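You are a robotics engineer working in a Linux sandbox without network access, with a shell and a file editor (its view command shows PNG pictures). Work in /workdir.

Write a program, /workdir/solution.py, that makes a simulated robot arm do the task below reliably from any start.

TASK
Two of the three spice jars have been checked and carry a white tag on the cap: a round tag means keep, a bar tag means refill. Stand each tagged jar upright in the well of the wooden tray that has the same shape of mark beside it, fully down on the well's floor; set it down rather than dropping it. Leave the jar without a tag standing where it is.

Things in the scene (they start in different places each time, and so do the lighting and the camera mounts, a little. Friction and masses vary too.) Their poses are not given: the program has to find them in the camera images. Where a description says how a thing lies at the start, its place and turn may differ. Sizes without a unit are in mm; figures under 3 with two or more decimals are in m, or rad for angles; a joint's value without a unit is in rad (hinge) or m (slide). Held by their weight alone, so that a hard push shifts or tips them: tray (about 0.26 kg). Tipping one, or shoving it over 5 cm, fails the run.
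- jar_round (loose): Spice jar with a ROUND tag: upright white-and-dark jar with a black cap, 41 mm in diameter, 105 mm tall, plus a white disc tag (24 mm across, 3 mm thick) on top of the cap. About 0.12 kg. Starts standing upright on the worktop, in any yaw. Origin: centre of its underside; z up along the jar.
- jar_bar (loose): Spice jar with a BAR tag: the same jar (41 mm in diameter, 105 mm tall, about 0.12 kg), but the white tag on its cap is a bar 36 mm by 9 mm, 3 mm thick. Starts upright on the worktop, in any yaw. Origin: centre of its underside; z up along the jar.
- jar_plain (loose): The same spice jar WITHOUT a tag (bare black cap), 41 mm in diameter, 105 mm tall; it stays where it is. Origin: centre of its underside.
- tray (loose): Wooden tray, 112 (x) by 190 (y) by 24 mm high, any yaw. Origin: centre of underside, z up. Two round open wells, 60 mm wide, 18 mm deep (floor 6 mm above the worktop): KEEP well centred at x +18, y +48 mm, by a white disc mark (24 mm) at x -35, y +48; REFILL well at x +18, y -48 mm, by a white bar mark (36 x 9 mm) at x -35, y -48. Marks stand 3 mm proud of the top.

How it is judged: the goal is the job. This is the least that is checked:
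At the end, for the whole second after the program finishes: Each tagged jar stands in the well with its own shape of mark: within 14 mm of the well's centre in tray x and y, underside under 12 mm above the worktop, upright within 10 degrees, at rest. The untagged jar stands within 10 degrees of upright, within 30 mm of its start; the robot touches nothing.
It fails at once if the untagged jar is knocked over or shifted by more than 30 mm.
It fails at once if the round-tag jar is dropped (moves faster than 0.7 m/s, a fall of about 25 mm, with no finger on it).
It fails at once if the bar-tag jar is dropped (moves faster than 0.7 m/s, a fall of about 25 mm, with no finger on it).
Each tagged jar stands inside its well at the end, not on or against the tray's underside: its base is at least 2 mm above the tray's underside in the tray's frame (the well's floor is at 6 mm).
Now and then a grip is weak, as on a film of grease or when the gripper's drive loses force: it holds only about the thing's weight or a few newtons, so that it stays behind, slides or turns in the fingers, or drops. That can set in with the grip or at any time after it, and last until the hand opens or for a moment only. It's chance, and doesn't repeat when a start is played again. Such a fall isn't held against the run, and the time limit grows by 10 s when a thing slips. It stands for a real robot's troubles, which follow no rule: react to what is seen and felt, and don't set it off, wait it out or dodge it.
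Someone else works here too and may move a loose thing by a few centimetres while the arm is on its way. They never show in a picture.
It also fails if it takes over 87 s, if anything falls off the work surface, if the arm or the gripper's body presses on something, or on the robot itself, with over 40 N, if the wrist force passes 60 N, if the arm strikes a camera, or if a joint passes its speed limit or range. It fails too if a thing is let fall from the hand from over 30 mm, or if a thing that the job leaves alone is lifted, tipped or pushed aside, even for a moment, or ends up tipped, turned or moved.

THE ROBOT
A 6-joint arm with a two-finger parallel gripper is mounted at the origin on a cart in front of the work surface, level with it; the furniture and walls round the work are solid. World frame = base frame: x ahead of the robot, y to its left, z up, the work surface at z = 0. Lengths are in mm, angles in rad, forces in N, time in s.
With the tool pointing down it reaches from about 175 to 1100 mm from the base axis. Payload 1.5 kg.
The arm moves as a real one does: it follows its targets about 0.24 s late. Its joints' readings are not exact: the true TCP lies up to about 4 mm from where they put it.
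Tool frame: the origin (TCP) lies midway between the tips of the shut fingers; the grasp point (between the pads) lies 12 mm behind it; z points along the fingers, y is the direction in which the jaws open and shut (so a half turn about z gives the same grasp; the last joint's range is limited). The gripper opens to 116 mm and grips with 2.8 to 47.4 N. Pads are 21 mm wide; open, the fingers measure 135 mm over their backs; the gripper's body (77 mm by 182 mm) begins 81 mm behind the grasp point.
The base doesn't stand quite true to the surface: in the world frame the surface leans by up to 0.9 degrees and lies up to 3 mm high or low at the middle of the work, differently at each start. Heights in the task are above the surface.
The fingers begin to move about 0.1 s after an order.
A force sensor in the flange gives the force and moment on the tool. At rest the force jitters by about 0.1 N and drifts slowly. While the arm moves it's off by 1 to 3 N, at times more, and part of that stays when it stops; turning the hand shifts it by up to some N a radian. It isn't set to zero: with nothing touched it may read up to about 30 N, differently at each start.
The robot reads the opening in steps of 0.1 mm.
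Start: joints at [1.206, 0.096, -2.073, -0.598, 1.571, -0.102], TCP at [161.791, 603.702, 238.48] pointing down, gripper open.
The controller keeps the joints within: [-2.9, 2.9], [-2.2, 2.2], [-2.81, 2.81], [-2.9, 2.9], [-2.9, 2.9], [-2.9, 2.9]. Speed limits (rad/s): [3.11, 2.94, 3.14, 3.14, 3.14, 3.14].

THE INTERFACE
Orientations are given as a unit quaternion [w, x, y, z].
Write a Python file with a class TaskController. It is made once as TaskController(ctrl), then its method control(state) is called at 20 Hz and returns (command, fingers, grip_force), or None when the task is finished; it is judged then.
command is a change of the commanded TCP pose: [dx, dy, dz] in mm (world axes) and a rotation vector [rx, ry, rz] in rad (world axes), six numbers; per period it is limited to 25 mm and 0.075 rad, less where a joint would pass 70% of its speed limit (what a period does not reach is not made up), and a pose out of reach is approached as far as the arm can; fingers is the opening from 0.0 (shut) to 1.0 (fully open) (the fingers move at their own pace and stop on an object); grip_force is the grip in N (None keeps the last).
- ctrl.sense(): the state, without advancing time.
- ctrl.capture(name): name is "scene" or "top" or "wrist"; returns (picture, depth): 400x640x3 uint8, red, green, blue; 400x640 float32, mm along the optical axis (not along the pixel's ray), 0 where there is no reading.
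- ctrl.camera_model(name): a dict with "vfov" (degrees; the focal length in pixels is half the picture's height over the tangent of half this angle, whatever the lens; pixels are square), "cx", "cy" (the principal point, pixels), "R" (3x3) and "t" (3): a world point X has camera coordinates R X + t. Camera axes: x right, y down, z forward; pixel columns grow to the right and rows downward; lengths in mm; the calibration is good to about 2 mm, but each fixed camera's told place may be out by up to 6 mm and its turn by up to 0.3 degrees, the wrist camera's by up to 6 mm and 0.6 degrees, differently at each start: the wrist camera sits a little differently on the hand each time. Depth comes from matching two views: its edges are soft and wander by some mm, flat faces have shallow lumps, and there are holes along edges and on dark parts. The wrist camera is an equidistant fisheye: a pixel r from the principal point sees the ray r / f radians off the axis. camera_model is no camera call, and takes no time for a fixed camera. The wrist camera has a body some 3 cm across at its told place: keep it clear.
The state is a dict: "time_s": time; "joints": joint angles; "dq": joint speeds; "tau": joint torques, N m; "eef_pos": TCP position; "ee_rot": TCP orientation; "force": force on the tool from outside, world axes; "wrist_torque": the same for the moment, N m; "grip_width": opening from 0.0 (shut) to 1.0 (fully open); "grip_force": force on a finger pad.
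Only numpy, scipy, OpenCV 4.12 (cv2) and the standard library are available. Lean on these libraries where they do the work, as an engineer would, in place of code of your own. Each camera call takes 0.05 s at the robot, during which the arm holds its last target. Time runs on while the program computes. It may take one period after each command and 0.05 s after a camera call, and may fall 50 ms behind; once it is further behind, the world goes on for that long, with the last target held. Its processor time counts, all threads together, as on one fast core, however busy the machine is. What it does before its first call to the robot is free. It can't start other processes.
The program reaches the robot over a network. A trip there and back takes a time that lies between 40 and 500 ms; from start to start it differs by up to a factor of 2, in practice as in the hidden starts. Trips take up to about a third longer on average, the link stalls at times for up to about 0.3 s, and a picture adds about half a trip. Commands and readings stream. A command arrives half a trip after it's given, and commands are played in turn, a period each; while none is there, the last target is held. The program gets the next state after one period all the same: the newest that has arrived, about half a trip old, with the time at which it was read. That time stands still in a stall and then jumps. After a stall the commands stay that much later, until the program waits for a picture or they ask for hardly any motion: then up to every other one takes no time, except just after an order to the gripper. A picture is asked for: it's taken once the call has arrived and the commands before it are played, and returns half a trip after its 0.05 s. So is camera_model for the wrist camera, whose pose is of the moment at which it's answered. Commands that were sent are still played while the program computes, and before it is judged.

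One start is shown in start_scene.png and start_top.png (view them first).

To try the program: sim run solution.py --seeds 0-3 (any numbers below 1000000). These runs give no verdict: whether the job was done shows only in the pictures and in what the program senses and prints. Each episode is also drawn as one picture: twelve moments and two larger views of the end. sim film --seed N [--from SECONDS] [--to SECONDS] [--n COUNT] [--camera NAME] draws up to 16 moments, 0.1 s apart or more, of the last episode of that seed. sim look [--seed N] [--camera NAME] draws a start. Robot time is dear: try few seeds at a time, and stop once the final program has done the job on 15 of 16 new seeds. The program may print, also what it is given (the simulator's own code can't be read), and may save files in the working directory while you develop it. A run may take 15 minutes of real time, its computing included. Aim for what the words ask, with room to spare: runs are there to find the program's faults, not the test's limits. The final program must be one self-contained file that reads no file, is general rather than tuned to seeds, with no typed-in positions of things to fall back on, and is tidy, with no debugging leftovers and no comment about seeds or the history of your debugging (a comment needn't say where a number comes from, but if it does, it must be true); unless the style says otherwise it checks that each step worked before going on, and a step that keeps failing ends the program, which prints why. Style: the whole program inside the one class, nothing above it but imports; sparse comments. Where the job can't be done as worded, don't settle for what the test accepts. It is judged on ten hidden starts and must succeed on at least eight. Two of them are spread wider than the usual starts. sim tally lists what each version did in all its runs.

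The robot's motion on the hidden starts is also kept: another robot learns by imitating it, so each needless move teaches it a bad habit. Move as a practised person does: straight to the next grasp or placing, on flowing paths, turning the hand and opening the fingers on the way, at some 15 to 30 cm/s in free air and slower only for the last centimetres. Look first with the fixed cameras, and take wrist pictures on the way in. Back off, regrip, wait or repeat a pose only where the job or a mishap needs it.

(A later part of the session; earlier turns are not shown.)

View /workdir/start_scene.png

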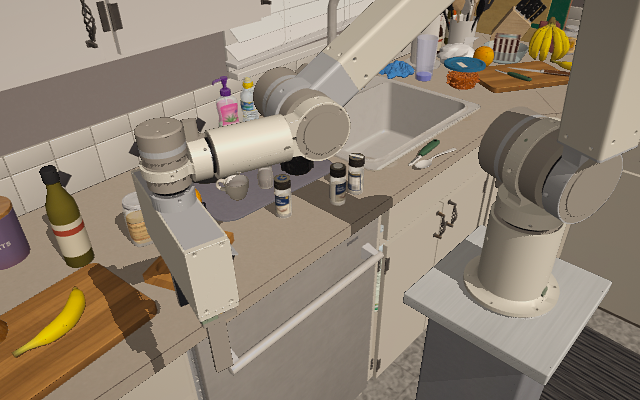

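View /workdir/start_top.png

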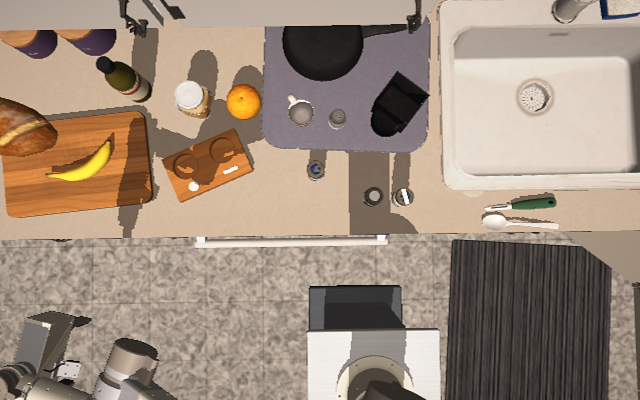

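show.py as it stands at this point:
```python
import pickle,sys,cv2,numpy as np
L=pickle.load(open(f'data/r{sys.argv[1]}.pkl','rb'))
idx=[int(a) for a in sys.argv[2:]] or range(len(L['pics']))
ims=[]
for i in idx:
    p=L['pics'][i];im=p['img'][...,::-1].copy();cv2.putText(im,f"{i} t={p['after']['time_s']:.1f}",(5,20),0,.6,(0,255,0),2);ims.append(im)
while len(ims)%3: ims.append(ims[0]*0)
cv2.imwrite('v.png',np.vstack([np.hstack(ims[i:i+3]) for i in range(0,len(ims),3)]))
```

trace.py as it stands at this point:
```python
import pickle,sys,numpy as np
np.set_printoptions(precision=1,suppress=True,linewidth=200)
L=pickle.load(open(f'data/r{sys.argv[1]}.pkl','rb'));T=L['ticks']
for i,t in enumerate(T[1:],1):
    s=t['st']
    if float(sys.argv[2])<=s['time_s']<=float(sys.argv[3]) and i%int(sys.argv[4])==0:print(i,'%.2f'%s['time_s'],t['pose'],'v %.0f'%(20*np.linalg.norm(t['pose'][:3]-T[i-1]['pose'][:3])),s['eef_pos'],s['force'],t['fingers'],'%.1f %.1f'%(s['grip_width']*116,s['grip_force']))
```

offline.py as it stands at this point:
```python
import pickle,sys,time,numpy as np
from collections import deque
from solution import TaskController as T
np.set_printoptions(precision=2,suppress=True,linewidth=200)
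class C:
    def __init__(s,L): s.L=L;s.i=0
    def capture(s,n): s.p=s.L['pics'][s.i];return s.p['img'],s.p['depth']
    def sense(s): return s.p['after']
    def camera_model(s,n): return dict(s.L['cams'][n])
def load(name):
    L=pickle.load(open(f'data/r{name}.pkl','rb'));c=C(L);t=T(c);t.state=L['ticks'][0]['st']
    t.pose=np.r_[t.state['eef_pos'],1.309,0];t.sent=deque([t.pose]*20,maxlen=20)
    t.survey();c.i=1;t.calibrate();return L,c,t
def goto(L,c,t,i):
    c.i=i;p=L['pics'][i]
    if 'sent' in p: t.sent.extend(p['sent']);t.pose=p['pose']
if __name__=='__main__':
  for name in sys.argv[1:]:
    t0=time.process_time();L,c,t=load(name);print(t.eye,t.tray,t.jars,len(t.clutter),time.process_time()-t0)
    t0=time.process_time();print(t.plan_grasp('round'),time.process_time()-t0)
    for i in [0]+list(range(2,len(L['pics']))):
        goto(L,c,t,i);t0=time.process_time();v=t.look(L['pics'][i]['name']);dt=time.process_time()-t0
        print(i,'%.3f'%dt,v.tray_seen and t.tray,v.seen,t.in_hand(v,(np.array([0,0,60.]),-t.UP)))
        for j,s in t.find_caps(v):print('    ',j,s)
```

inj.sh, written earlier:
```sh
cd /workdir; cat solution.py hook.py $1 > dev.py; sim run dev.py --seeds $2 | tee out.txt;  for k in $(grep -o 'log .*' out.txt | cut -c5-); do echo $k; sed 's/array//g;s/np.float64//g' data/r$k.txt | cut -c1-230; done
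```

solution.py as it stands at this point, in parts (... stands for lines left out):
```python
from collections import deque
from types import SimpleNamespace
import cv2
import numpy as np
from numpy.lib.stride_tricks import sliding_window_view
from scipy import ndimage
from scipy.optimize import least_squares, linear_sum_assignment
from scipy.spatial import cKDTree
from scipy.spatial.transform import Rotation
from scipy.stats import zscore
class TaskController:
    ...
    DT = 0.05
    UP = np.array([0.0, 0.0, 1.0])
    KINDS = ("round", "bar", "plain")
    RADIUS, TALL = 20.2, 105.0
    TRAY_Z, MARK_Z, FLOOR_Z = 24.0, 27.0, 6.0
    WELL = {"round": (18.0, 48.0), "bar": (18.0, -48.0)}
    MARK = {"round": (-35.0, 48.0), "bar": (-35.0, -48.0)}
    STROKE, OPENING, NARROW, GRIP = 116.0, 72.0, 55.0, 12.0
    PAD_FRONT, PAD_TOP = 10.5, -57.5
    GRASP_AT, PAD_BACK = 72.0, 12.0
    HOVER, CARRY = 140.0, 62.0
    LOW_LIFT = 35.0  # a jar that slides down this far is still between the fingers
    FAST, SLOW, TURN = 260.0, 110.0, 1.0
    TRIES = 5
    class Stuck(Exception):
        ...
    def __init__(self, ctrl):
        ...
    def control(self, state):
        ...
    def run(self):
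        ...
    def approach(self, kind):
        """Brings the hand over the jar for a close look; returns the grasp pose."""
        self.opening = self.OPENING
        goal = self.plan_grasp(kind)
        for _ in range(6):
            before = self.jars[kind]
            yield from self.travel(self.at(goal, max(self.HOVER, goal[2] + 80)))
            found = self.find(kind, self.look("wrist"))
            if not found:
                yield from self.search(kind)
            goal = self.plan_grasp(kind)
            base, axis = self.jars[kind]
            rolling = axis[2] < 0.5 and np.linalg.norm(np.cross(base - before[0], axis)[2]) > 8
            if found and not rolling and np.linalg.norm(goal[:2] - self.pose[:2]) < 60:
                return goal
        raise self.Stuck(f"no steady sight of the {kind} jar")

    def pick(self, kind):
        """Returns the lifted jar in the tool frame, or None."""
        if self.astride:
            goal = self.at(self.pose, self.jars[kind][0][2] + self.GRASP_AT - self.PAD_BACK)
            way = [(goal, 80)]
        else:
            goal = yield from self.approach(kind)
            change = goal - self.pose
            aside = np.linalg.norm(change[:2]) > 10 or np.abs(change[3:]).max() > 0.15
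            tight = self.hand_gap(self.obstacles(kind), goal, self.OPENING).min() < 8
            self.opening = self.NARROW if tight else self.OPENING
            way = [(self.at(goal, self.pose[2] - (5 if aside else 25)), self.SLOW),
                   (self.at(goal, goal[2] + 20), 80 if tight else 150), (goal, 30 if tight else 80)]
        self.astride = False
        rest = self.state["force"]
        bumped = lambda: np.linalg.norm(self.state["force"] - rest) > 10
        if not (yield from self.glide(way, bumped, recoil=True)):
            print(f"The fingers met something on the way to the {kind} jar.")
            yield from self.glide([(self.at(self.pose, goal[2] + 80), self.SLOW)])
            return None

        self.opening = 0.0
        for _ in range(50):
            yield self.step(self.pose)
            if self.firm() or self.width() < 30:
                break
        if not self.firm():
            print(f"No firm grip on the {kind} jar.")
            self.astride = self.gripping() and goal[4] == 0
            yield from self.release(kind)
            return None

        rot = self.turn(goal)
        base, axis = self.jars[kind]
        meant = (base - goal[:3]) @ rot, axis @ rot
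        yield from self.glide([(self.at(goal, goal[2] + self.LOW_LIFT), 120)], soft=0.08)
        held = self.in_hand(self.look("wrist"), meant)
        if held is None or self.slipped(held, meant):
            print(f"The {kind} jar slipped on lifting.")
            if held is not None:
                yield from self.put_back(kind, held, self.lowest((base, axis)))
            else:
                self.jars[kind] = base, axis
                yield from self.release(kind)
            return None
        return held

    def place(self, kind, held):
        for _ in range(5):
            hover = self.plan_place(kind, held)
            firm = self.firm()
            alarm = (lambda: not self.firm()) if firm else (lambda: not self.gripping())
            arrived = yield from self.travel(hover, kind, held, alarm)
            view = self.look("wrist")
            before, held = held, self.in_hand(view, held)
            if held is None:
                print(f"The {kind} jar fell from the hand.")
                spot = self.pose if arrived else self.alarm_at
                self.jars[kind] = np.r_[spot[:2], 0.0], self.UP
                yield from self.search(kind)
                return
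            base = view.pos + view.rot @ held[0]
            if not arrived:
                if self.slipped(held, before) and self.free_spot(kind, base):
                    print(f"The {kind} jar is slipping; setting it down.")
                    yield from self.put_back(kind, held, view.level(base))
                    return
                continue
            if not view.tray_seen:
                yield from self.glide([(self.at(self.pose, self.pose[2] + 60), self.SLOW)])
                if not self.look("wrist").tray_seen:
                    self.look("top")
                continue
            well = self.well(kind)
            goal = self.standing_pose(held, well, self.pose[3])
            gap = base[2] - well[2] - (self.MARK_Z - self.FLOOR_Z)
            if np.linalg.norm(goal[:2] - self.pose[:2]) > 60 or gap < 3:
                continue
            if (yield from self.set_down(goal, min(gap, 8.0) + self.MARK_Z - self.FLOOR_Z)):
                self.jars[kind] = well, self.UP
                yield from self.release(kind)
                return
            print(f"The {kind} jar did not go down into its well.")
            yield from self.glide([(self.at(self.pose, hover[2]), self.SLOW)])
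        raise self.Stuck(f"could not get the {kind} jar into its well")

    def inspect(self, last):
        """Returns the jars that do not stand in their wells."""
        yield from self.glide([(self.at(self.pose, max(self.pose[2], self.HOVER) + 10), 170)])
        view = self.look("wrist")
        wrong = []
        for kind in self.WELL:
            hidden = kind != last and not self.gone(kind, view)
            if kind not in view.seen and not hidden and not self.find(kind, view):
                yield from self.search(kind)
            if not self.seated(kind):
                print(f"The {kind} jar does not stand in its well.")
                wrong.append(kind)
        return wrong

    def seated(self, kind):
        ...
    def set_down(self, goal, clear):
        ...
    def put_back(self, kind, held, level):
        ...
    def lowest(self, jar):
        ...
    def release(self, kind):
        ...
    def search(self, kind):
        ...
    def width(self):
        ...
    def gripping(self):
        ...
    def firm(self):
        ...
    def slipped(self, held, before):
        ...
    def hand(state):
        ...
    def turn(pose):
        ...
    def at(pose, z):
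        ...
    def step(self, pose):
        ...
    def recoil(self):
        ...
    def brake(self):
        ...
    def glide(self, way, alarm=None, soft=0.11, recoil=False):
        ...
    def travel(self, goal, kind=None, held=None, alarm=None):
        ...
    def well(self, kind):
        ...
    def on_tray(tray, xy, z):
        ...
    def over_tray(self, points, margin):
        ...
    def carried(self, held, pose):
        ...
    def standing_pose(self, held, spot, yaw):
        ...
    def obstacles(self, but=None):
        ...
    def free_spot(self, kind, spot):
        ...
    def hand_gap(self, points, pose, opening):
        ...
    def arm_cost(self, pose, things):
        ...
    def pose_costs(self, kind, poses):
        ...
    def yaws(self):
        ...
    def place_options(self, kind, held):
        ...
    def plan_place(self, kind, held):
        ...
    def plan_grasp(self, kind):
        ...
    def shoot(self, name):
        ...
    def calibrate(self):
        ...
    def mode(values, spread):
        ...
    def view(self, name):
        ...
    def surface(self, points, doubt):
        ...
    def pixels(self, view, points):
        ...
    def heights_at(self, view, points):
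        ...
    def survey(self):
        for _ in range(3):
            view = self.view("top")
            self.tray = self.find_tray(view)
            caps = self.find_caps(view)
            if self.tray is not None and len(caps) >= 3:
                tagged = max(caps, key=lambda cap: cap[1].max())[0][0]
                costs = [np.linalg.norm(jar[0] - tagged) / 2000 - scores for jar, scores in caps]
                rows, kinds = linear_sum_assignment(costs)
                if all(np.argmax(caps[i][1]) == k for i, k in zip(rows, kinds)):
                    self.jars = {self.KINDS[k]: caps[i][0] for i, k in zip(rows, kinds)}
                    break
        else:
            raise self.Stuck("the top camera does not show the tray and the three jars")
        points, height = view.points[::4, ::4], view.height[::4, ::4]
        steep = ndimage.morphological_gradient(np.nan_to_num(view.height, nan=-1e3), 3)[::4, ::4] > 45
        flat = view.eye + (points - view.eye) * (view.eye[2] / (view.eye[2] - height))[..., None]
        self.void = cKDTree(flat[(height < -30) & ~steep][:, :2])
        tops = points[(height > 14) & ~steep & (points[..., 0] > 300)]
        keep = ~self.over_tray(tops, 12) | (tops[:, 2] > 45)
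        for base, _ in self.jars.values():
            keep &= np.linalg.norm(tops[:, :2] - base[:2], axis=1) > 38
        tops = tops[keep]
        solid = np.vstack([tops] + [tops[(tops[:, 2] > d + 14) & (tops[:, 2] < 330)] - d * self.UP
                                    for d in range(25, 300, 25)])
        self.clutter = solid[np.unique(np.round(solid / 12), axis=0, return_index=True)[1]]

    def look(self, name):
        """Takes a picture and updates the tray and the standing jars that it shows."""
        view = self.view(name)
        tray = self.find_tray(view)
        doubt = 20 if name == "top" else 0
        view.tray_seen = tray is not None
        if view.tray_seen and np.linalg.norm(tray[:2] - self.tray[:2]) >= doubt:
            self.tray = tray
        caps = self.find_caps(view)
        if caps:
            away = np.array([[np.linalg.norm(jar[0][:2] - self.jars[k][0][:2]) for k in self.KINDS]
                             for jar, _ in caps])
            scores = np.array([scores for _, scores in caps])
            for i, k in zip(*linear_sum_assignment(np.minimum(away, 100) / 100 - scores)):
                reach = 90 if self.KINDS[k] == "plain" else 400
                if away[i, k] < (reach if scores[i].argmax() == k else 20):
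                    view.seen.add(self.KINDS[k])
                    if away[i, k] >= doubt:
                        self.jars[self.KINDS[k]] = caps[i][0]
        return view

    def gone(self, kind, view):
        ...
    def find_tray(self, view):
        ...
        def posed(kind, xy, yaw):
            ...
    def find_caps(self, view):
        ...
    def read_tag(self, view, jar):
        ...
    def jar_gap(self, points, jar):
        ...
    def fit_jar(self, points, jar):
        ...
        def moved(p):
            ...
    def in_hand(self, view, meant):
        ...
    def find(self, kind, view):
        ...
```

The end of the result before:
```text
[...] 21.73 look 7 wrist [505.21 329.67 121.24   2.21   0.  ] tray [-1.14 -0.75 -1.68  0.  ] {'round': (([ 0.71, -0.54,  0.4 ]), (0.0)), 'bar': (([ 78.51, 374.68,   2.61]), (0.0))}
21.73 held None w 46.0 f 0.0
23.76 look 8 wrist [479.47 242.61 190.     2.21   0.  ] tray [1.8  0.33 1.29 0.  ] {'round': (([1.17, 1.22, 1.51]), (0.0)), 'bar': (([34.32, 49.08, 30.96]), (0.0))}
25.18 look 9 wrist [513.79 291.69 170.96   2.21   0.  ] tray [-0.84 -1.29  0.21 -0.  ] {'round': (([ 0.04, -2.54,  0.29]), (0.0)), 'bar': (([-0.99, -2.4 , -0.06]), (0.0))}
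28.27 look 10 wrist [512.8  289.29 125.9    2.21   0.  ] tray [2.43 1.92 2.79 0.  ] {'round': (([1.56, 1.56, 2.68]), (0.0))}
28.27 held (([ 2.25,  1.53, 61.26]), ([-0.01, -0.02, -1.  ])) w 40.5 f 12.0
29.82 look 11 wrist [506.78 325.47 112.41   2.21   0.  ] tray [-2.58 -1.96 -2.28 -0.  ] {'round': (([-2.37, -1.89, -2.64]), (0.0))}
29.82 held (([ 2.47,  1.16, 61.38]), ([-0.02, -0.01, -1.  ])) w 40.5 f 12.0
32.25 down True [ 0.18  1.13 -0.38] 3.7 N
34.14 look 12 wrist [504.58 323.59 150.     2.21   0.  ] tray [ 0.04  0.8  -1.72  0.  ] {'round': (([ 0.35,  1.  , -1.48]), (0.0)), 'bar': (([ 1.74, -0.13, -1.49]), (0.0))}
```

```bash
cd /workdir; python3 show.py 1289_4678 4 5 7; sim film --seed 18 --from 21 --to 28.8 --n 16 --camera wrist
```

View /workdir/v.png

View /workdir/pics/film_28_18.png

```text
picture: /workdir/pics/part_1_18.png
```

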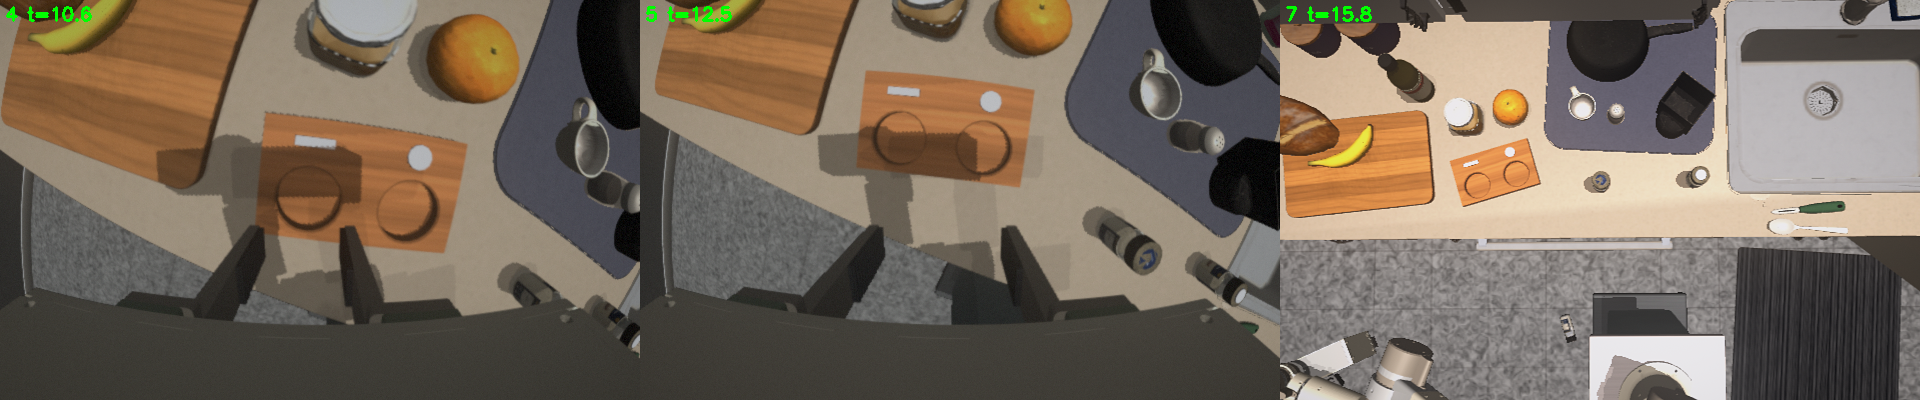

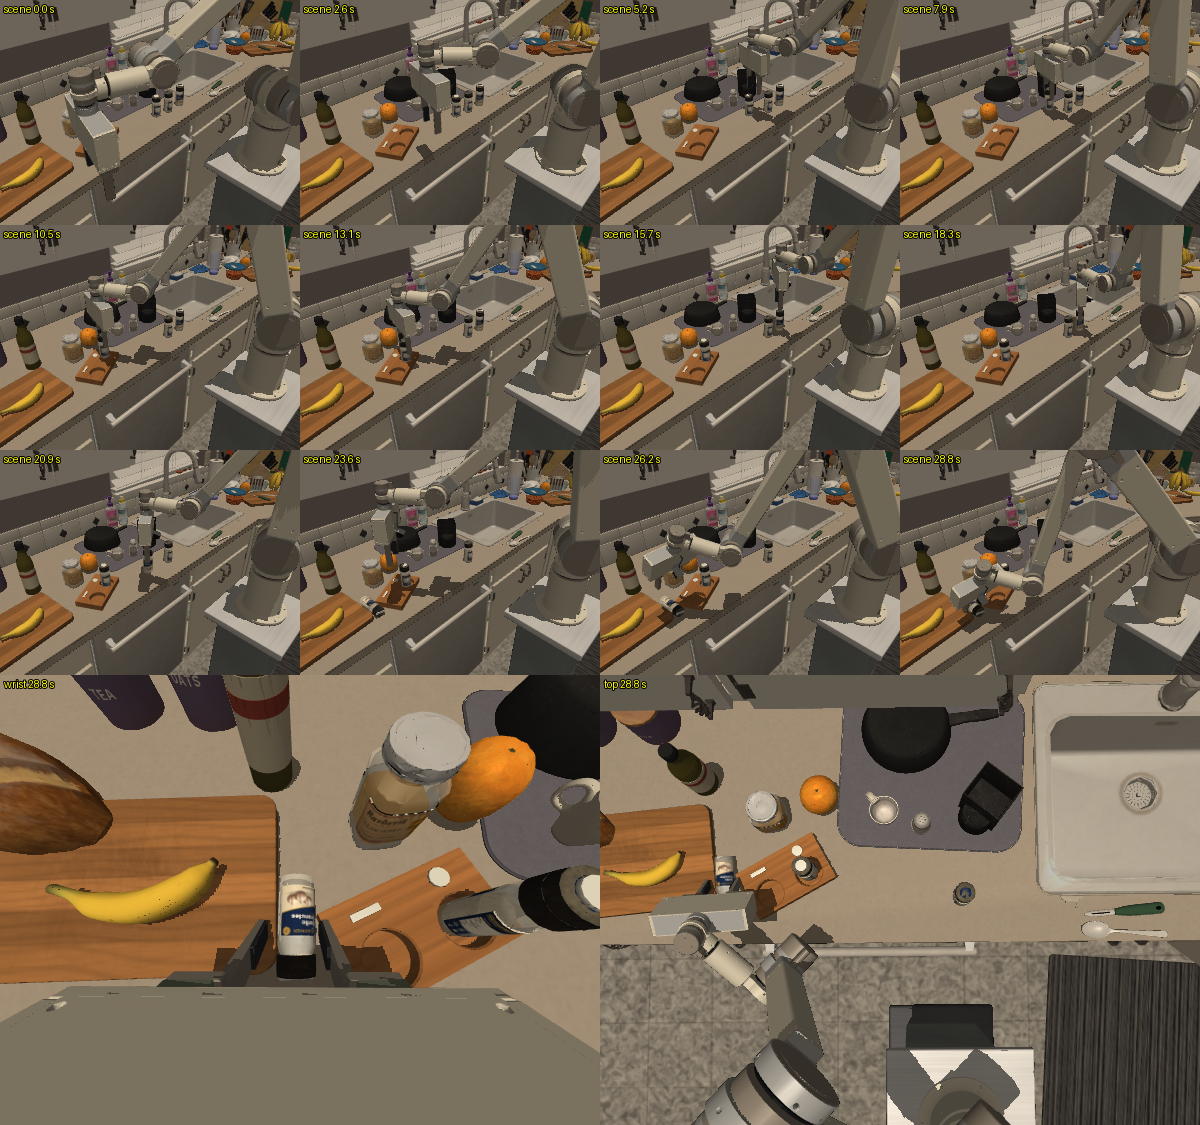

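```bash
cd /workdir; python3 - <<'E'
s=open('solution.py').read()
def R(a,b):
    global s
    assert s.count(a)==1,a
    s=s.replace(a,b)
R("""            found = self.find(kind, self.look("wrist"))
""","""            view = self.look("wrist")
            found = self.find(kind, view)
""")
R("""                return goal
        raise self.Stuck(f"no steady sight of the {kind} jar")
""","""                return self.make_room(kind, goal, view)
        raise self.Stuck(f"no steady sight of the {kind} jar")

    def make_room(self, kind, goal, view):
        \"\"\"Where things lie close beside the jar, opens less and grips higher.\"\"\"
        height = np.nan_to_num(view.height)
        low = view.points[(height > 8) & (height < 45) & (ndimage.morphological_gradient(height, 3) < 5)]
        low = low[np.linalg.norm(low - goal[:3], axis=1) < 80]
        tall = self.obstacles(kind)
        things = np.vstack([low[self.jar_gap(low, self.jars[kind]) > 6], tall[tall[:, 2] > 45]])
        for self.opening, rise, room in [(self.OPENING, 0, 8)] + [(self.NARROW, z, 3) for z in range(0, 26, 2)]:
            pose = self.at(goal, goal[2] + rise)
            if self.hand_gap(things, pose, self.opening).min() > room:
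                return pose
        raise self.Stuck(f"no room for the fingers beside the {kind} jar")
""")
R("""        for self.opening, rise, room in [""","""        for opening, rise, room in [""")
R("""            if self.hand_gap(things, pose, self.opening).min() > room:
""","""            if self.hand_gap(things, pose, opening).min() > room:
                self.opening = opening
""")
R("""            tight = self.hand_gap(self.obstacles(kind), goal, self.OPENING).min() < 8
            self.opening = self.NARROW if tight else self.OPENING
""","""            tight = self.opening == self.NARROW
""")
R("""        caps = self.find_caps(view)
        if caps:
""","""        caps = [(jar, scores) for jar, scores in self.find_caps(view)
                if (np.linalg.norm(self.clutter - jar[0] - self.TALL * jar[1], axis=1) < 20).sum() < 3]
        if caps:
""")
open('solution.py','w').write(s)
E
bash inj.sh inject_late.py 18-21
```

```text
seed 18: ran (44.63 s, 0.41 s of it while the program computed)
  peaks (forces smoothed over 0.04 s; joint_speed as a share of its limit): {'wrist_N': 52.36, 'joint_speed': 0.25}; upsets: ['jar_round was moved 35 mm at 3.6 s']
  printed:
    INJECT 21.3083 54.41443899433017
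    The bar jar fell from the hand.
    The fingers met something on the way to the bar jar.
    final {'round': array([ 1.  , -0.09,  1.43]), 'bar': array([-0.19,  0.74,  0.02])}
    Both tagged jars stand in their wells.
    log 1363_4726
seed 19: ran (23.15 s, 0.14 s of it while the program computed)
  peaks (forces smoothed over 0.04 s; joint_speed as a share of its limit): {'wrist_N': 6.07, 'joint_speed': 0.26}
  printed:
    INJECT 9.225 28.091045032069033
    The bar jar fell from the hand.
    Stopped: the bar jar is nowhere to be seen
    log 1272_4743
seed 20: ran (31.39 s, 0.25 s of it while the program computed)
  peaks (forces smoothed over 0.04 s; joint_speed as a share of its limit): {'wrist_N': 9.75, 'joint_speed': 0.37}; upsets: ['jar_round was moved 26 mm at 3.2 s']
  printed:
    The round jar slipped on lifting.
    INJECT 24.075 16.90950907998912
    The bar jar fell from the hand.
    Stopped: no room for the fingers beside the bar jar
    log 1055_4667
seed 21: ran (38.63 s, 0.41 s of it while the program computed)
  peaks (forces smoothed over 0.04 s; joint_speed as a share of its limit): {'wrist_N': 7.99, 'joint_speed': 0.26}
  printed:
    INJECT 8.1917 73.4712734560135
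    The round jar fell from the hand.
    final {'round': array([ 3.2 , -0.53,  1.6 ]), 'bar': array([2.4 , 1.07, 0.54])}
    Both tagged jars stand in their wells.
    log 987_4986
seed 18 drawn, picture: /workdir/pics/film_32_18.png
seed 19 drawn, picture: /workdir/pics/film_32_19.png
seed 20 drawn, picture: /workdir/pics/film_32_20.png
seed 21 drawn, picture: /workdir/pics/film_32_21.png
4 run
1363_4726
0.53 eye [  75.01    6.84 -175.58] tray [528.22 381.64   0.    -2.63] {'round': ([493.01,  67.49,   0.04]), 'bar': ([476.58, -85.26,  -2.28]), 'plain': ([476.29,  -1.44,  -1.59])}
4.52 look 2 wrist [493.01  67.49 140.04   1.31   0.  ] tray None {'plain': (([ 1.85, -8.89,  5.27]), (0.0)), 'round': (([30.93,  6.71,  5.15]), (0.0))}
7.59 look 3 wrist [523.94  74.2  100.19   1.31   0.  ] tray None {'round': (([-3.89,  2.18, 22.49]), (0.0))}
7.59 held (([ 2.34,  0.2 , 63.04]), ([-0.01, -0.01, -1.  ])) w 40.5 f 12.0
9.97 look 4 wrist [535.46 328.8  104.04   1.31   0.  ] tray [-0.51 -5.66  6.93 -0.  ] {}
9.97 held (([ 2.23,  0.39, 62.99]), ([-0.01, -0.01, -1.  ])) w 40.5 f 12.0
12.12 down True [0.55 0.64 0.57] 3.8 N
15.64 look 5 wrist [476.58 -85.26 140.     0.86   0.  ] tray None {'plain': (([-0.64,  2.04, -0.85]), (0.0)), 'bar': (([-0.44, -8.05,  5.59]), (0.0))}
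18.61 look 6 wrist [476.14 -93.31  98.32   0.71   0.  ] tray None {'plain': (([0.64, 0.04, 1.35]), (0.0)), 'bar': (([-2.9 ,  1.82, 14.91]), (0.0))}
18.61 held (([ 1.84,  0.42, 71.16]), ([-0.02, -0.01, -1.  ])) w 40.5 f 12.0
22.28 look 7 wrist [487.45 410.   123.89   0.71   0.  ] tray [-0.22  0.12  0.13  0.  ] {'round': (([-0.37, -0.24,  1.16]), (0.0))}
22.28 held None w 46.0 f 0.0
24.00 look 8 wrist [475.43 361.71 190.     0.71   0.  ] tray [ 0.77 -0.36 -0.62  0.  ] {'round': (([ 1.35,  0.84, -0.43]), (0.0))}
24.00 find bar True (([398.18, 525.22,  25.77]), ([ 0.88, -0.47,  0.  ]))
26.97 look 9 wrist [447.24 498.96 140.    -0.49   0.77] tray None {}
26.97 find bar True (([396.55, 522.61,  26.05]), ([ 0.88, -0.47,  0.  ]))
31.52 look 10 wrist [446.5  496.06 140.    -0.49   0.67] tray None {}
31.52 find bar True (([396.99, 521.86,  24.46]), ([ 0.88, -0.47, -0.  ]))
35.22 look 11 wrist [446.21 495.93  63.83  -0.48   0.77] tray [-0.92 -2.18  0.3   0.  ] {}
35.22 held (([-38.71,  -0.61,  45.67]), ([ 0.7 ,  0.01, -0.71])) w 39.9 f 12.0
39.67 look 12 wrist [487.27 411.19 107.42  -1.53  -0.78] tray [-0.92  1.99 -0.28 -0.02] {'round': (([-2.14, -2.01,  0.24]), (0.0))}
39.67 held (([-39.75,   0.03,  44.82]), ([ 0.72,  0.  , -0.7 ])) w 39.9 f 12.0
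41.52 down True [0.84 1.01 1.22] 3.8 N
43.18 look 13 wrist [487.66 413.8  150.    -1.53  -0.8 ] tray [ 0.23 -0.83 -1.19  0.02] {'plain': (([-2.26, -2.8 , -0.74]), (0.0)), 'bar': (([-0.63, -0.86, -1.16]), (0.0)), 'round': (([ 1.17,  0.07, -1.21]), (0.0))}
1272_4743
0.66 eye [  72.91   10.95 -179.62] tray [546.18 404.22   0.    -2.77] {'plain': ([522.62,  39.91,  -1.97]), 'bar': ([516.58, 105.66,  -1.89]), 'round': ([454.62,  -6.98,   0.92])}
4.64 look 2 wrist [516.58 105.66 140.     1.16   0.  ] tray None {'bar': (([-3.39, -3.98,  5.18]), (0.0)), 'plain': (([-3.33, -9.7 ,  4.02]), (0.0))}
7.57 look 3 wrist [513.19 101.68  98.29   1.01   0.  ] tray None {'bar': (([-3.33,  0.  , 24.93]), (0.0))}
7.57 held (([ 1.8 ,  0.12, 61.28]), ([-0.02, -0.  , -1.  ])) w 40.5 f 12.0
10.27 look 4 wrist [510.21 443.08 105.26   0.56   0.  ] tray [-1.54 -7.69  6.53 -0.01] {'bar': (([  5.24, 312.51,   1.5 ]), (16.9))}
10.27 held None w 46.0 f 0.8
12.20 look 5 wrist [514.31 384.73 190.     0.56   0.  ] tray [ 1.52 -0.05 -0.1   0.  ] {}
12.20 find bar True (([507.42, 409.18,  50.67]), ([-0.39,  0.92, -0.01]))
15.47 look 6 wrist [485.84 459.52 140.     1.98   0.88] tray [-2.98  2.76 -0.57  0.  ] {}
15.47 find bar False (([507.42, 409.18,  50.67]), ([-0.39,  0.92, -0.01]))
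18.42 look 7 wrist [507.42 409.18 190.     1.98   0.  ] tray [-0.9  -2.75  0.29  0.  ] {}
18.42 find bar False (([507.42, 409.18,  50.67]), ([-0.39,  0.92, -0.01]))
18.74 look 8 top [507.42 409.18 190.     1.98   0.  ] tray [0. 0. 0. 0.] {'round': (([0., 0., 0.]), (0.0)), 'plain': (([0., 0., 0.]), (0.0))}
18.74 find bar False (([507.42, 409.18,  50.67]), ([-0.39,  0.92, -0.01]))
21.76 look 9 top [161.63 603.25 237.68   1.98   0.  ] tray [0. 0. 0. 0.] {'round': (([0., 0., 0.]), (0.0)), 'plain': (([0., 0., 0.]), (0.0))}
21.76 find bar False (([507.42, 409.18,  50.67]), ([-0.39,  0.92, -0.01]))
1055_4667
0.64 eye [  71.11    7.58 -176.92] tray [456.42 375.15   0.     0.15] {'bar': ([525.57,   7.99,  -3.15]), 'plain': ([ 457.92, -163.73,   -2.79]), 'round': ([445.82,  83.71,   0.83])}
4.45 look 2 wrist [445.82  83.71 140.83   2.51   0.  ] tray [ 3.59  1.22 -2.15 -0.  ] {'round': (([-15.38,  18.36,   2.52]), (0.0))}
7.42 look 3 wrist [430.44 102.07  98.35   2.66   0.  ] tray [-0.46  1.99  1.5  -0.  ] {'round': (([-3.5 ,  1.16,  1.04]), (0.0))}
7.42 held (([-0.57, -0.6 , 84.98]), ([ 0.02,  0.01, -1.  ])) w 40.2 f 5.6
10.82 look 4 wrist [430.44 102.07  98.68   2.66   0.  ] tray [ 0.49  0.19  0.53 -0.  ] {'round': (([-4.7 ,  2.39, 25.28]), (0.0))}
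10.82 held (([ 0.69, -1.23, 60.91]), ([ 0.02,  0.01, -1.  ])) w 40.5 f 12.0
13.49 look 5 wrist [471.87 429.81 101.79   3.11   0.  ] tray [0.1  2.41 2.58 0.  ] {}
13.49 held (([ 1.16, -1.77, 61.13]), ([ 0.01,  0.02, -1.  ])) w 40.5 f 12.0
15.79 down True [ 0.55  0.72 -0.16] 3.8 N
19.42 look 6 wrist [525.57   7.99 140.     2.36   0.  ] tray None {'bar': (([-1.34,  6.81,  8.03]), (0.0))}
22.38 look 7 wrist [524.23  14.8   99.89   2.36   0.  ] tray None {'bar': (([-2.66,  1.  , 25.92]), (0.0))}
22.38 held (([-1.13, -0.06, 60.59]), ([ 0.01, -0.  , -1.  ])) w 40.5 f 12.0
25.04 look 8 wrist [483.73 337.43 103.74   2.51   0.  ] tray [ -2.32 -15.21  -0.74  -0.14] {'round': (([  6.07, -12.61,  -0.23]), (0.0)), 'bar': (([-48.29, 277.55,  -3.13]), (33.2))}
25.04 held None w 46.0 f 0.6
26.83 look 9 wrist [490.25 297.85 190.     2.51   0.  ] tray [-0.27 -1.19 -1.03 -0.01] {'round': (([-0.23,  3.73, -1.21]), (0.0))}
26.83 find bar True (([461.71, 290.44,  46.28]), ([ 0.2 ,  0.98, -0.01]))
29.93 look 10 wrist [472.9  343.99 140.     1.36   0.88] tray [0.93 2.32 2.06 0.  ] {'round': (([0.1 , 0.03, 1.83]), (0.0))}
29.93 find bar True (([462.55, 294.06,  48.08]), ([ 0.19,  0.98, -0.  ]))
987_4986
0.53 eye [  69.44    7.6  -177.93] tray [522.79 385.47   0.    -2.58] {'round': ([532.59, 117.49,  -1.42]), 'plain': ([471.21,  23.33,   0.37]), 'bar': ([462.03, -77.11,   1.69])}
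4.22 look 2 wrist [532.59 117.49 140.     1.31   0.  ] tray None {'round': (([-1.89, -7.82,  6.06]), (0.0))}
6.98 look 3 wrist [530.7  109.66  99.63   1.31   0.  ] tray None {'round': (([-3.47,  0.39, 23.94]), (0.0))}
6.98 held (([-0.34,  0.55, 61.37]), ([ 0.  , -0.01, -1.  ])) w 40.5 f 12.0
9.24 look 4 wrist [532.5  338.3  108.94   1.31   0.  ] tray [-3.41 -7.53  2.61  0.  ] {}
9.24 held None w 46.0 f 0.0
11.12 look 5 wrist [534.25 262.44 190.     1.31   0.  ] tray [-0.03  0.63 -0.14  0.  ] {}
11.12 find round True (([536.31, 303.99,  47.57]), ([-0.14,  0.99, -0.01]))
13.15 look 6 wrist [528.28 361.84 140.     1.71   0.48] tray [-0.68 -0.05  0.32  0.  ] {}
13.15 find round True (([535.14, 307.38,  47.45]), ([-0.13,  0.99, -0.01]))
17.02 look 7 wrist [527.6  363.35  75.66   1.7    0.68] tray [-1.74  0.89 -0.72 -0.  ] {}
17.02 held (([-49.22,   1.33,  32.55]), ([ 0.78, -0.01, -0.62])) w 40.5 f 12.0
21.25 look 8 wrist [522.52 331.55 101.86   2.45  -0.9 ] tray [ 2.54 -1.74  0.48  0.  ] {}
21.25 held (([-47.19,   0.98,  39.19]), ([ 0.75, -0.01, -0.66])) w 40.5 f 12.0
22.75 down True [0.68 0.13 1.28] 6.0 N
26.93 look 9 wrist [462.03 -77.11 141.69   0.65   0.  ] tray None {'plain': (([-1.27, -4.11,  3.55]), (0.0)), 'bar': (([-6.73, -5.82,  4.26]), (0.0))}
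29.75 look 10 wrist [455.31 -82.92 100.95   0.65   0.  ] tray None {'plain': (([1.08, 0.39, 0.68]), (0.0)), 'bar': (([-2.04,  1.33, 25.15]), (0.0))}
29.75 held (([-0.86, -0.08, 61.14]), ([ 0.01,  0.  , -1.  ])) w 40.5 f 12.0
33.28 look 11 wrist [479.3  409.03 104.69   0.65   0.  ] tray [-0.37  0.52  1.03 -0.01] {'round': (([ 1.83, -0.15,  2.72]), (0.0))}
33.28 held (([-0.87, -0.52, 61.24]), ([ 0.01,  0.  , -1.  ])) w 40.5 f 12.0
35.59 down True [ 0.54  0.68 -0.18] 4.5 N
37.22 look 12 wrist [479.39 409.44 150.     0.65   0.  ] tray [-0.1  -0.34 -2.26  0.  ] {'round': (([ 0.67, -0.25, -2.35]), (0.0)), 'bar': (([ 2.27,  0.69, -1.72]), (0.0))}
```

```bash
cd /workdir; python3 show.py 1363_4726 9 10 11; cp v.png a.png; python3 show.py 1272_4743 4 5 6; cp v.png b.png; python3 show.py 1272_4743 7 8 9; cp v.png c.png;  python3 show.py 1055_4667 8 9 10; python3 -c "
import cv2,numpy as np
cv2.imwrite('v.png',np.vstack([cv2.imread(n+'.png') for n in 'abcv']))"; python3 trace.py 1363_4726 28 30.5 2;  python3 trace.py 1363_4726 33.5 35 3
```

View /workdir/v.png

```text
488 28.05 [446.5 496.1  62.9  -0.5   0.7] v 80 [446.3 496.9 102. ] [ -8.1 -16.    1.8] 55.0 55.0 0.0
490 28.15 [446.5 496.1  55.   -0.5   0.7] v 79 [446.6 496.8  93.8] [ -8.4 -15.3   1.9] 55.0 55.0 0.0
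492 28.27 [446.5 496.1  47.5  -0.5   0.7] v 73 [446.8 496.6  84.4] [ -7.5 -16.1   2.2] 55.0 55.0 0.0
494 28.37 [446.5 496.1  41.3  -0.5   0.7] v 58 [446.8 496.5  76.6] [ -7.9 -15.3   2. ] 55.0 55.0 0.0
496 28.47 [446.5 496.1  36.8  -0.5   0.7] v 41 [446.9 496.6  68.9] [ -7.2 -16.3   1.8] 55.0 55.0 0.0
498 28.57 [446.5 496.1  33.5  -0.5   0.7] v 32 [446.8 496.5  61. ] [ -7.9 -15.1   1.7] 55.0 55.0 0.0
500 28.66 [446.5 496.1  30.5  -0.5   0.7] v 30 [446.7 496.5  54.1] [ -8.  -15.4   1.6] 55.0 55.0 0.0
502 28.77 [446.5 496.1  27.5  -0.5   0.7] v 30 [446.6 496.4  46.7] [ -7.4 -16.2   2.2] 55.0 55.0 0.0
504 28.87 [446.5 496.1  24.5  -0.5   0.7] v 29 [446.6 496.4  41.4] [ -8.1 -15.8   2.3] 55.0 55.0 0.0
506 28.97 [446.5 496.1  22.   -0.5   0.7] v 23 [446.6 496.5  37.2] [ -8.2 -16.1   1.6] 55.0 55.0 0.0
508 29.07 [446.5 496.1  20.5  -0.5   0.7] v 13 [446.7 496.5  33.8] [ -8.  -15.3   2.2] 55.0 55.0 0.0
510 29.17 [446.5 496.1  31.5  -0.5   0.7] v 228 [447.1 497.1  31.5] [-13.  -24.4  23.2] 55.0 54.9 10.8
512 29.27 [446.5 496.1  31.7  -0.5   0.7] v 4 [447.4 497.7  30.5] [-19.5 -37.2  45.5] 55.0 54.7 21.9
514 29.37 [446.5 496.1  33.3  -0.5   0.7] v 21 [448.6 497.2  28.8] [  0.9 -31.7  17.7] 55.0 53.3 11.4
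516 29.47 [446.5 496.1  38.1  -0.5   0.7] v 57 [447.9 494.9  24.4] [-16.4 -20.2  -6.7] 55.0 54.4 4.1
518 29.57 [446.5 496.1  46.4  -0.5   0.7] v 91 [445.  494.5  23.5] [-13.4 -21.5   4.9] 55.0 54.9 4.1
520 29.67 [446.5 496.1  56.8  -0.5   0.7] v 107 [444.5 494.2  23.8] [ -9.5 -18.6  -1.6] 55.0 54.9 1.8
522 29.77 [446.5 496.1  67.8  -0.5   0.7] v 110 [444.2 494.2  26.2] [ -9.4 -18.   -1.4] 55.0 55.0 1.2
524 29.87 [446.5 496.1  78.7  -0.5   0.7] v 108 [444.3 494.8  32.1] [ -9.1 -15.8   1. ] 55.0 55.0 0.0
526 29.97 [446.5 496.1  88.5  -0.5   0.7] v 94 [444.9 495.5  40.8] [ -7.4 -16.    0.9] 55.0 55.0 0.0
528 30.07 [446.5 496.1  95.6  -0.5   0.7] v 61 [444.7 495.4  50.4] [ -7.7 -16.    1.5] 55.0 55.0 0.0
530 30.15 [446.5 496.1  98.9  -0.5   0.7] v 24 [444.8 495.5  59. ] [ -7.7 -16.2   0.5] 55.0 55.0 0.0
532 30.27 [446.5 496.1  99.7  -0.5   0.7] v 5 [446.  496.2  72.1] [ -7.5 -15.1   0.5] 55.0 55.0 0.0
534 30.37 [446.5 496.1  99.8  -0.5   0.7] v 1 [446.7 496.6  82.5] [ -8.1 -15.7   1.7] 72.0 55.0 0.0
536 30.41 [446.5 496.1 100.8  -0.5   0.7] v 14 [446.8 496.7  86.3] [ -8.2 -15.7   1.4] 72.0 55.0 0.0
591 33.57 [446.2 495.9  29.1  -0.5   0.8] v 7 [446.7 496.5  40.7] [ -7.9 -15.6   1.7] 55.0 55.0 0.0
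594 33.72 [446.2 495.9  28.8  -0.5   0.8] v 0 [446.5 496.5  36.1] [ -7.7 -15.3   1.7] 55.0 55.0 0.0
597 33.87 [446.2 495.9  28.8  -0.5   0.8] v 0 [446.6 496.8  33.1] [ -9.7 -19.4  11.8] 0.0 55.0 4.9
600 34.02 [446.2 495.9  28.8  -0.5   0.8] v 0 [446.8 497.1  32.3] [-12.7 -23.   19.9] 0.0 54.9 8.8
603 34.17 [446.2 495.9  28.8  -0.5   0.8] v 0 [447.3 497.3  31.3] [ -7.9 -15.4   2.6] 0.0 44.9 0.0
606 34.32 [446.2 495.9  30.   -0.5   0.8] v 18 [447.2 497.2  30.6] [ -7.8 -17.3  12. ] 0.0 39.9 12.0
609 34.46 [446.2 495.9  40.2  -0.5   0.8] v 95 [447.2 497.2  30.6] [ -7.8 -17.   12.1] 0.0 39.9 12.0
612 34.61 [446.2 495.9  56.3  -0.5   0.8] v 100 [447.2 497.1  30.6] [ -7.9 -17.3  12.3] 0.0 39.9 12.0
615 34.77 [446.2 495.9  63.4  -0.5   0.8] v 21 [447.1 497.1  30.6] [ -7.7 -15.4   7.6] 0.0 39.9 12.0
618 34.92 [446.2 495.9  63.9  -0.5   0.8] v 1 [445.4 495.7  37. ] [ -8.1 -16.2  -0.2] 0.0 39.9 12.0
```

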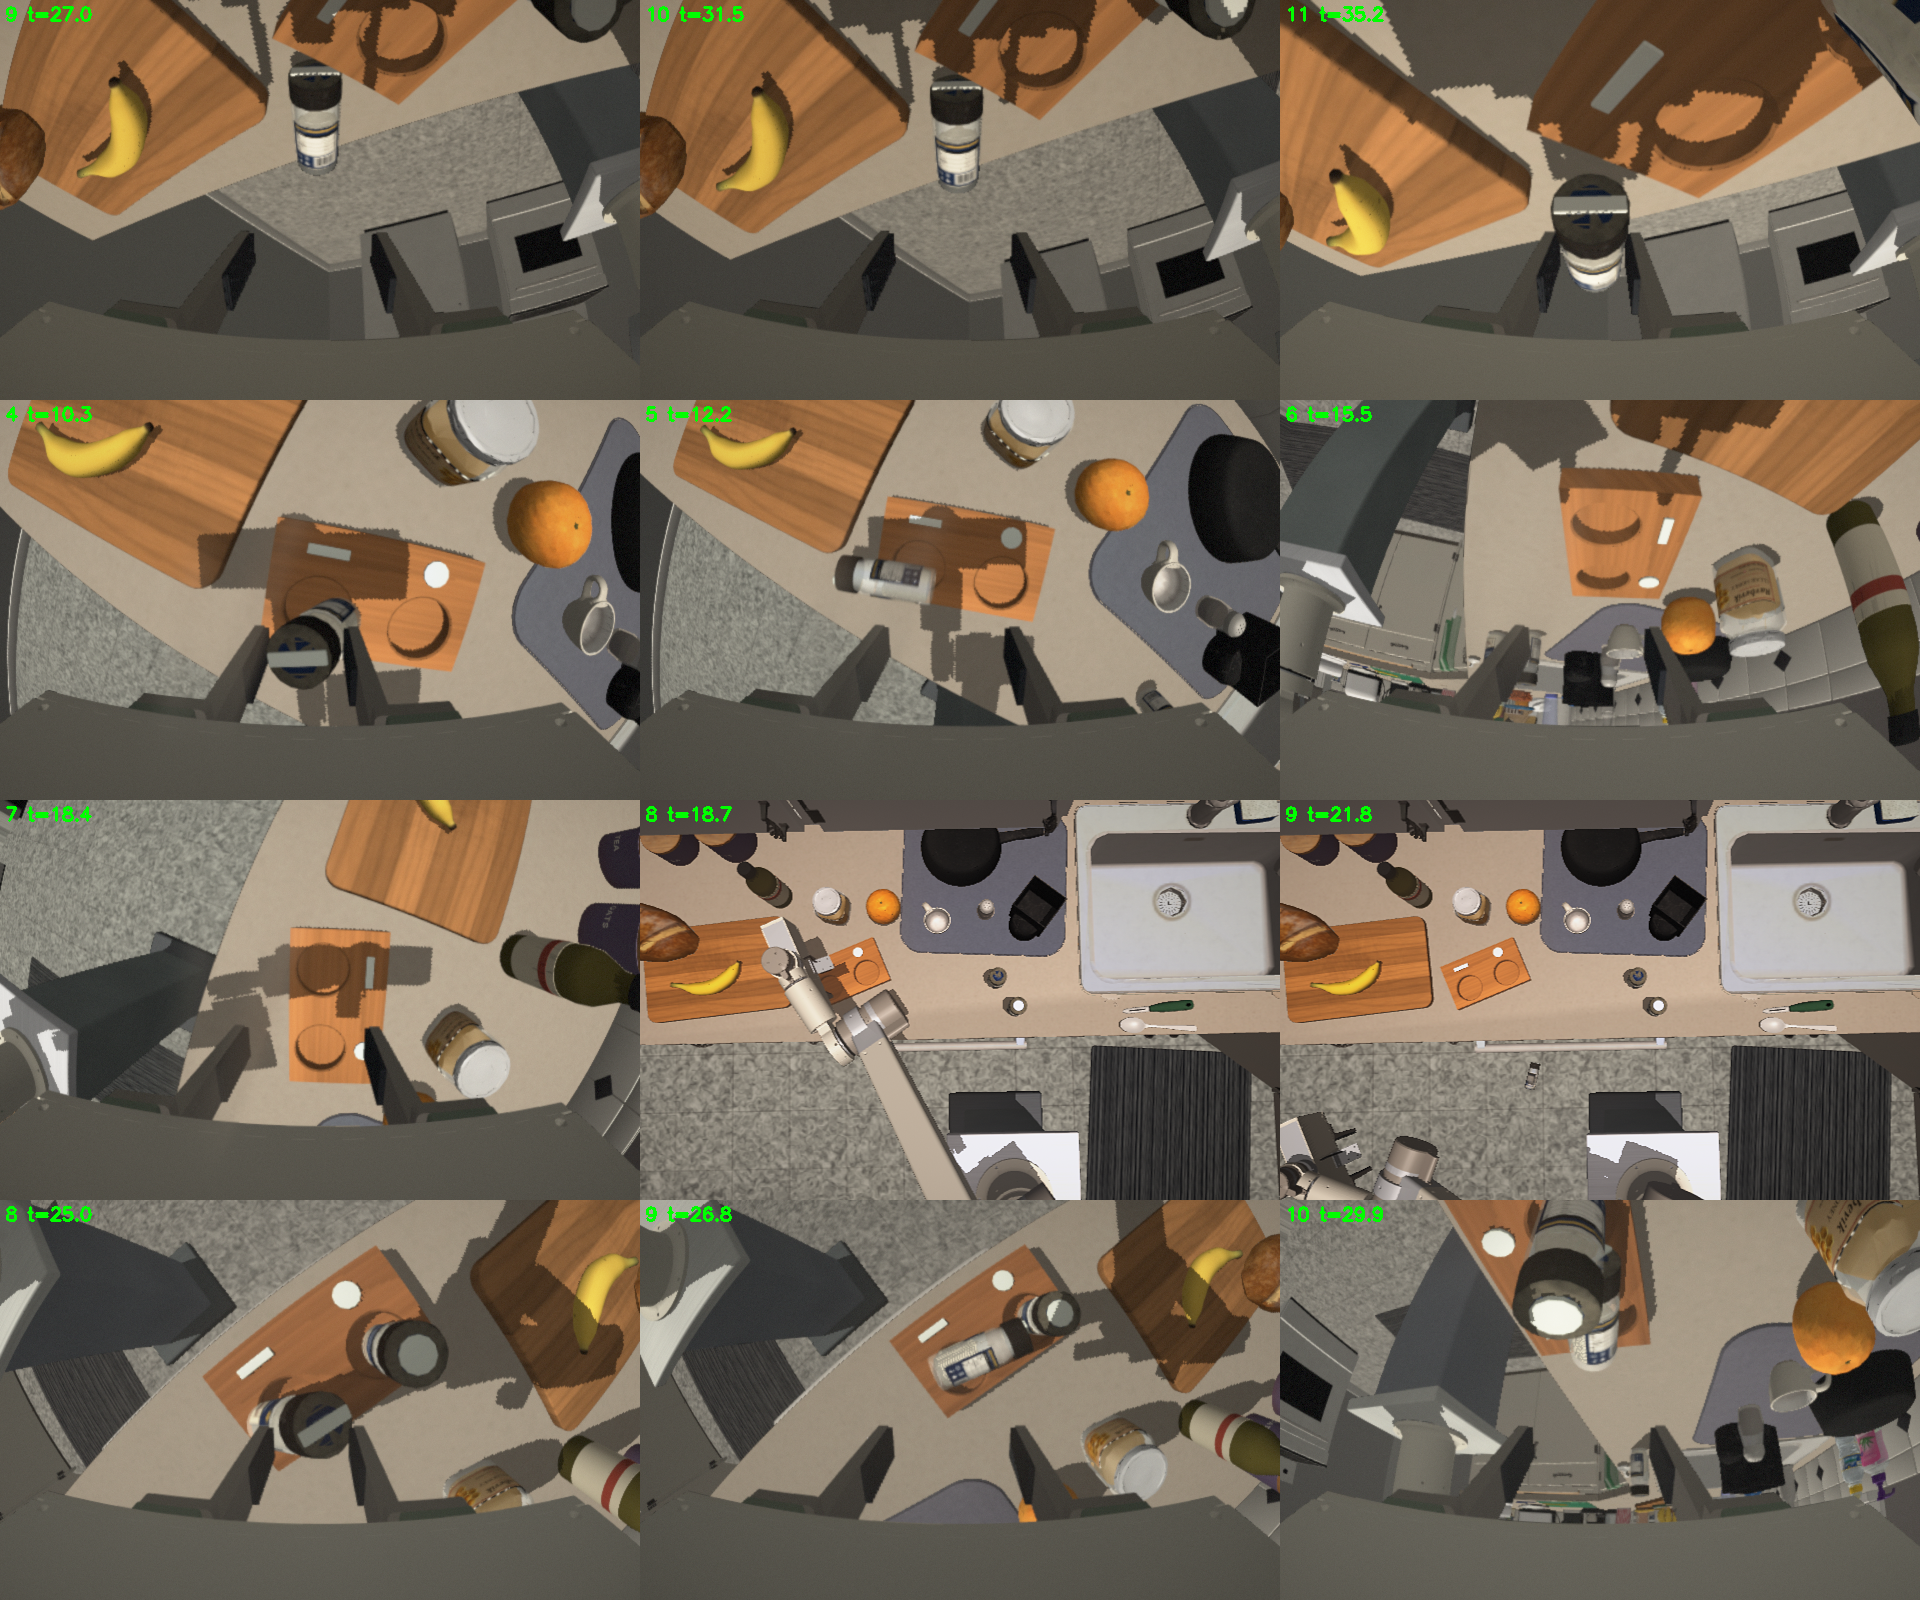

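```bash
cd /workdir; export OMP_NUM_THREADS=1; python3 - <<'E'
from offline import *
import glob
from scipy import ndimage
n=0
for f in sorted(glob.glob('data/r*.pkl')):
    T_=pickle.load(open(f,'rb'))['ticks'];t0=None
    for t in T_:
        s=t['st']
        if t['fingers']==0 and t0 is None and s['grip_force']>1 and s['grip_width']*116<41.5: t0=s['time_s'];low=[];n+=1
        if t0 and t['fingers']==0 and s['grip_force']<10.5 and s['time_s']>t0+.1: low.append((round(s['time_s']-t0,2),round(s['grip_force'],1)))
        if t0 and t['fingers']>0:
            if low: print(f,low[0],low[-1],min(l[1] for l in low),'of',round(s['time_s']-t0,1))
            t0=None
print(n)
L,c,t=load('1363_4726')
goto(L,c,t,9);v=t.view('wrist');jar=(np.array([396.55,522.61,26.05]),np.array([.88,-.47,0]))
g=np.array([446.5,496.1,20,-.49,.67])
h=np.nan_to_num(v.height);gr=ndimage.morphological_gradient(h,3)
for th in (5,8,12,20):
    low=v.points[(h>8)&(h<45)&(gr<th)];low=low[np.linalg.norm(low-g[:3],axis=1)<80];low=low[t.jar_gap(low,jar)>6]
    print(th,[np.sort(t.hand_gap(low,t.at(g,20+r),55))[[0,5]].round(1).tolist() for r in (0,8,14,20)])
q=(low-g[:3])@t.turn(g);k=t.hand_gap(low,g,55)<7;print(q[k][::10],low[k][::10])
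E
```

```text
data/r1016_4748.pkl (0.24, 8.1) (3.68, 7.7) 7.4 of 3.7
data/r1016_4748.pkl (0.2, 9.0) (3.71, 2.2) 2.1 of 3.8
data/r1055_4667.pkl (0.2, 6.7) (1.54, 5.6) 5.5 of 1.6
data/r1329_4645.pkl (0.2, 10.3) (1.58, 9.0) 8.9 of 1.6
data/r1363_4726.pkl (0.2, 4.1) (0.6, 3.1) 3.1 of 5.5
data/r987_4986.pkl (3.19, 9.6) (3.19, 9.6) 9.6 of 6.7
58
5 [[4.0, 4.7], [4.5, 5.1], [5.7, 6.1], [8.6, 9.1]]
8 [[3.6, 4.2], [4.3, 4.9], [5.5, 5.8], [8.1, 9.0]]
12 [[3.6, 4.0], [4.3, 4.7], [5.5, 5.8], [8.1, 9.0]]
20 [[3.6, 4.0], [4.3, 4.7], [5.5, 5.8], [8.1, 9.0]]
[[ 15.94 -41.57  -9.29]
 [ 13.57 -43.41 -13.08]
 [ 12.57 -41.95  -7.69]
 [ 11.22 -44.39 -16.76]
 [ 10.33 -42.8  -16.59]
 [  9.33 -42.12 -11.68]
 [  7.89 -43.88 -15.66]
 [  6.76 -41.59 -10.39]
 [  5.17 -42.24 -11.59]
 [  3.55 -43.06 -11.93]
 [  0.98 -44.36 -10.  ]] [[482.18 524.18  17.38]
 [483.48 525.57  21.83]
 [479.15 526.23  18.22]
 [484.33 526.23  26.17]
 [482.88 525.2   26.59]
 [479.18 526.4   23.36]
 [481.19 527.33  27.37]
 [476.44 527.26  23.94]
 [476.31 528.08  25.87]
 [475.76 529.3   27.14]
 [473.54 531.96  27.23]]
```

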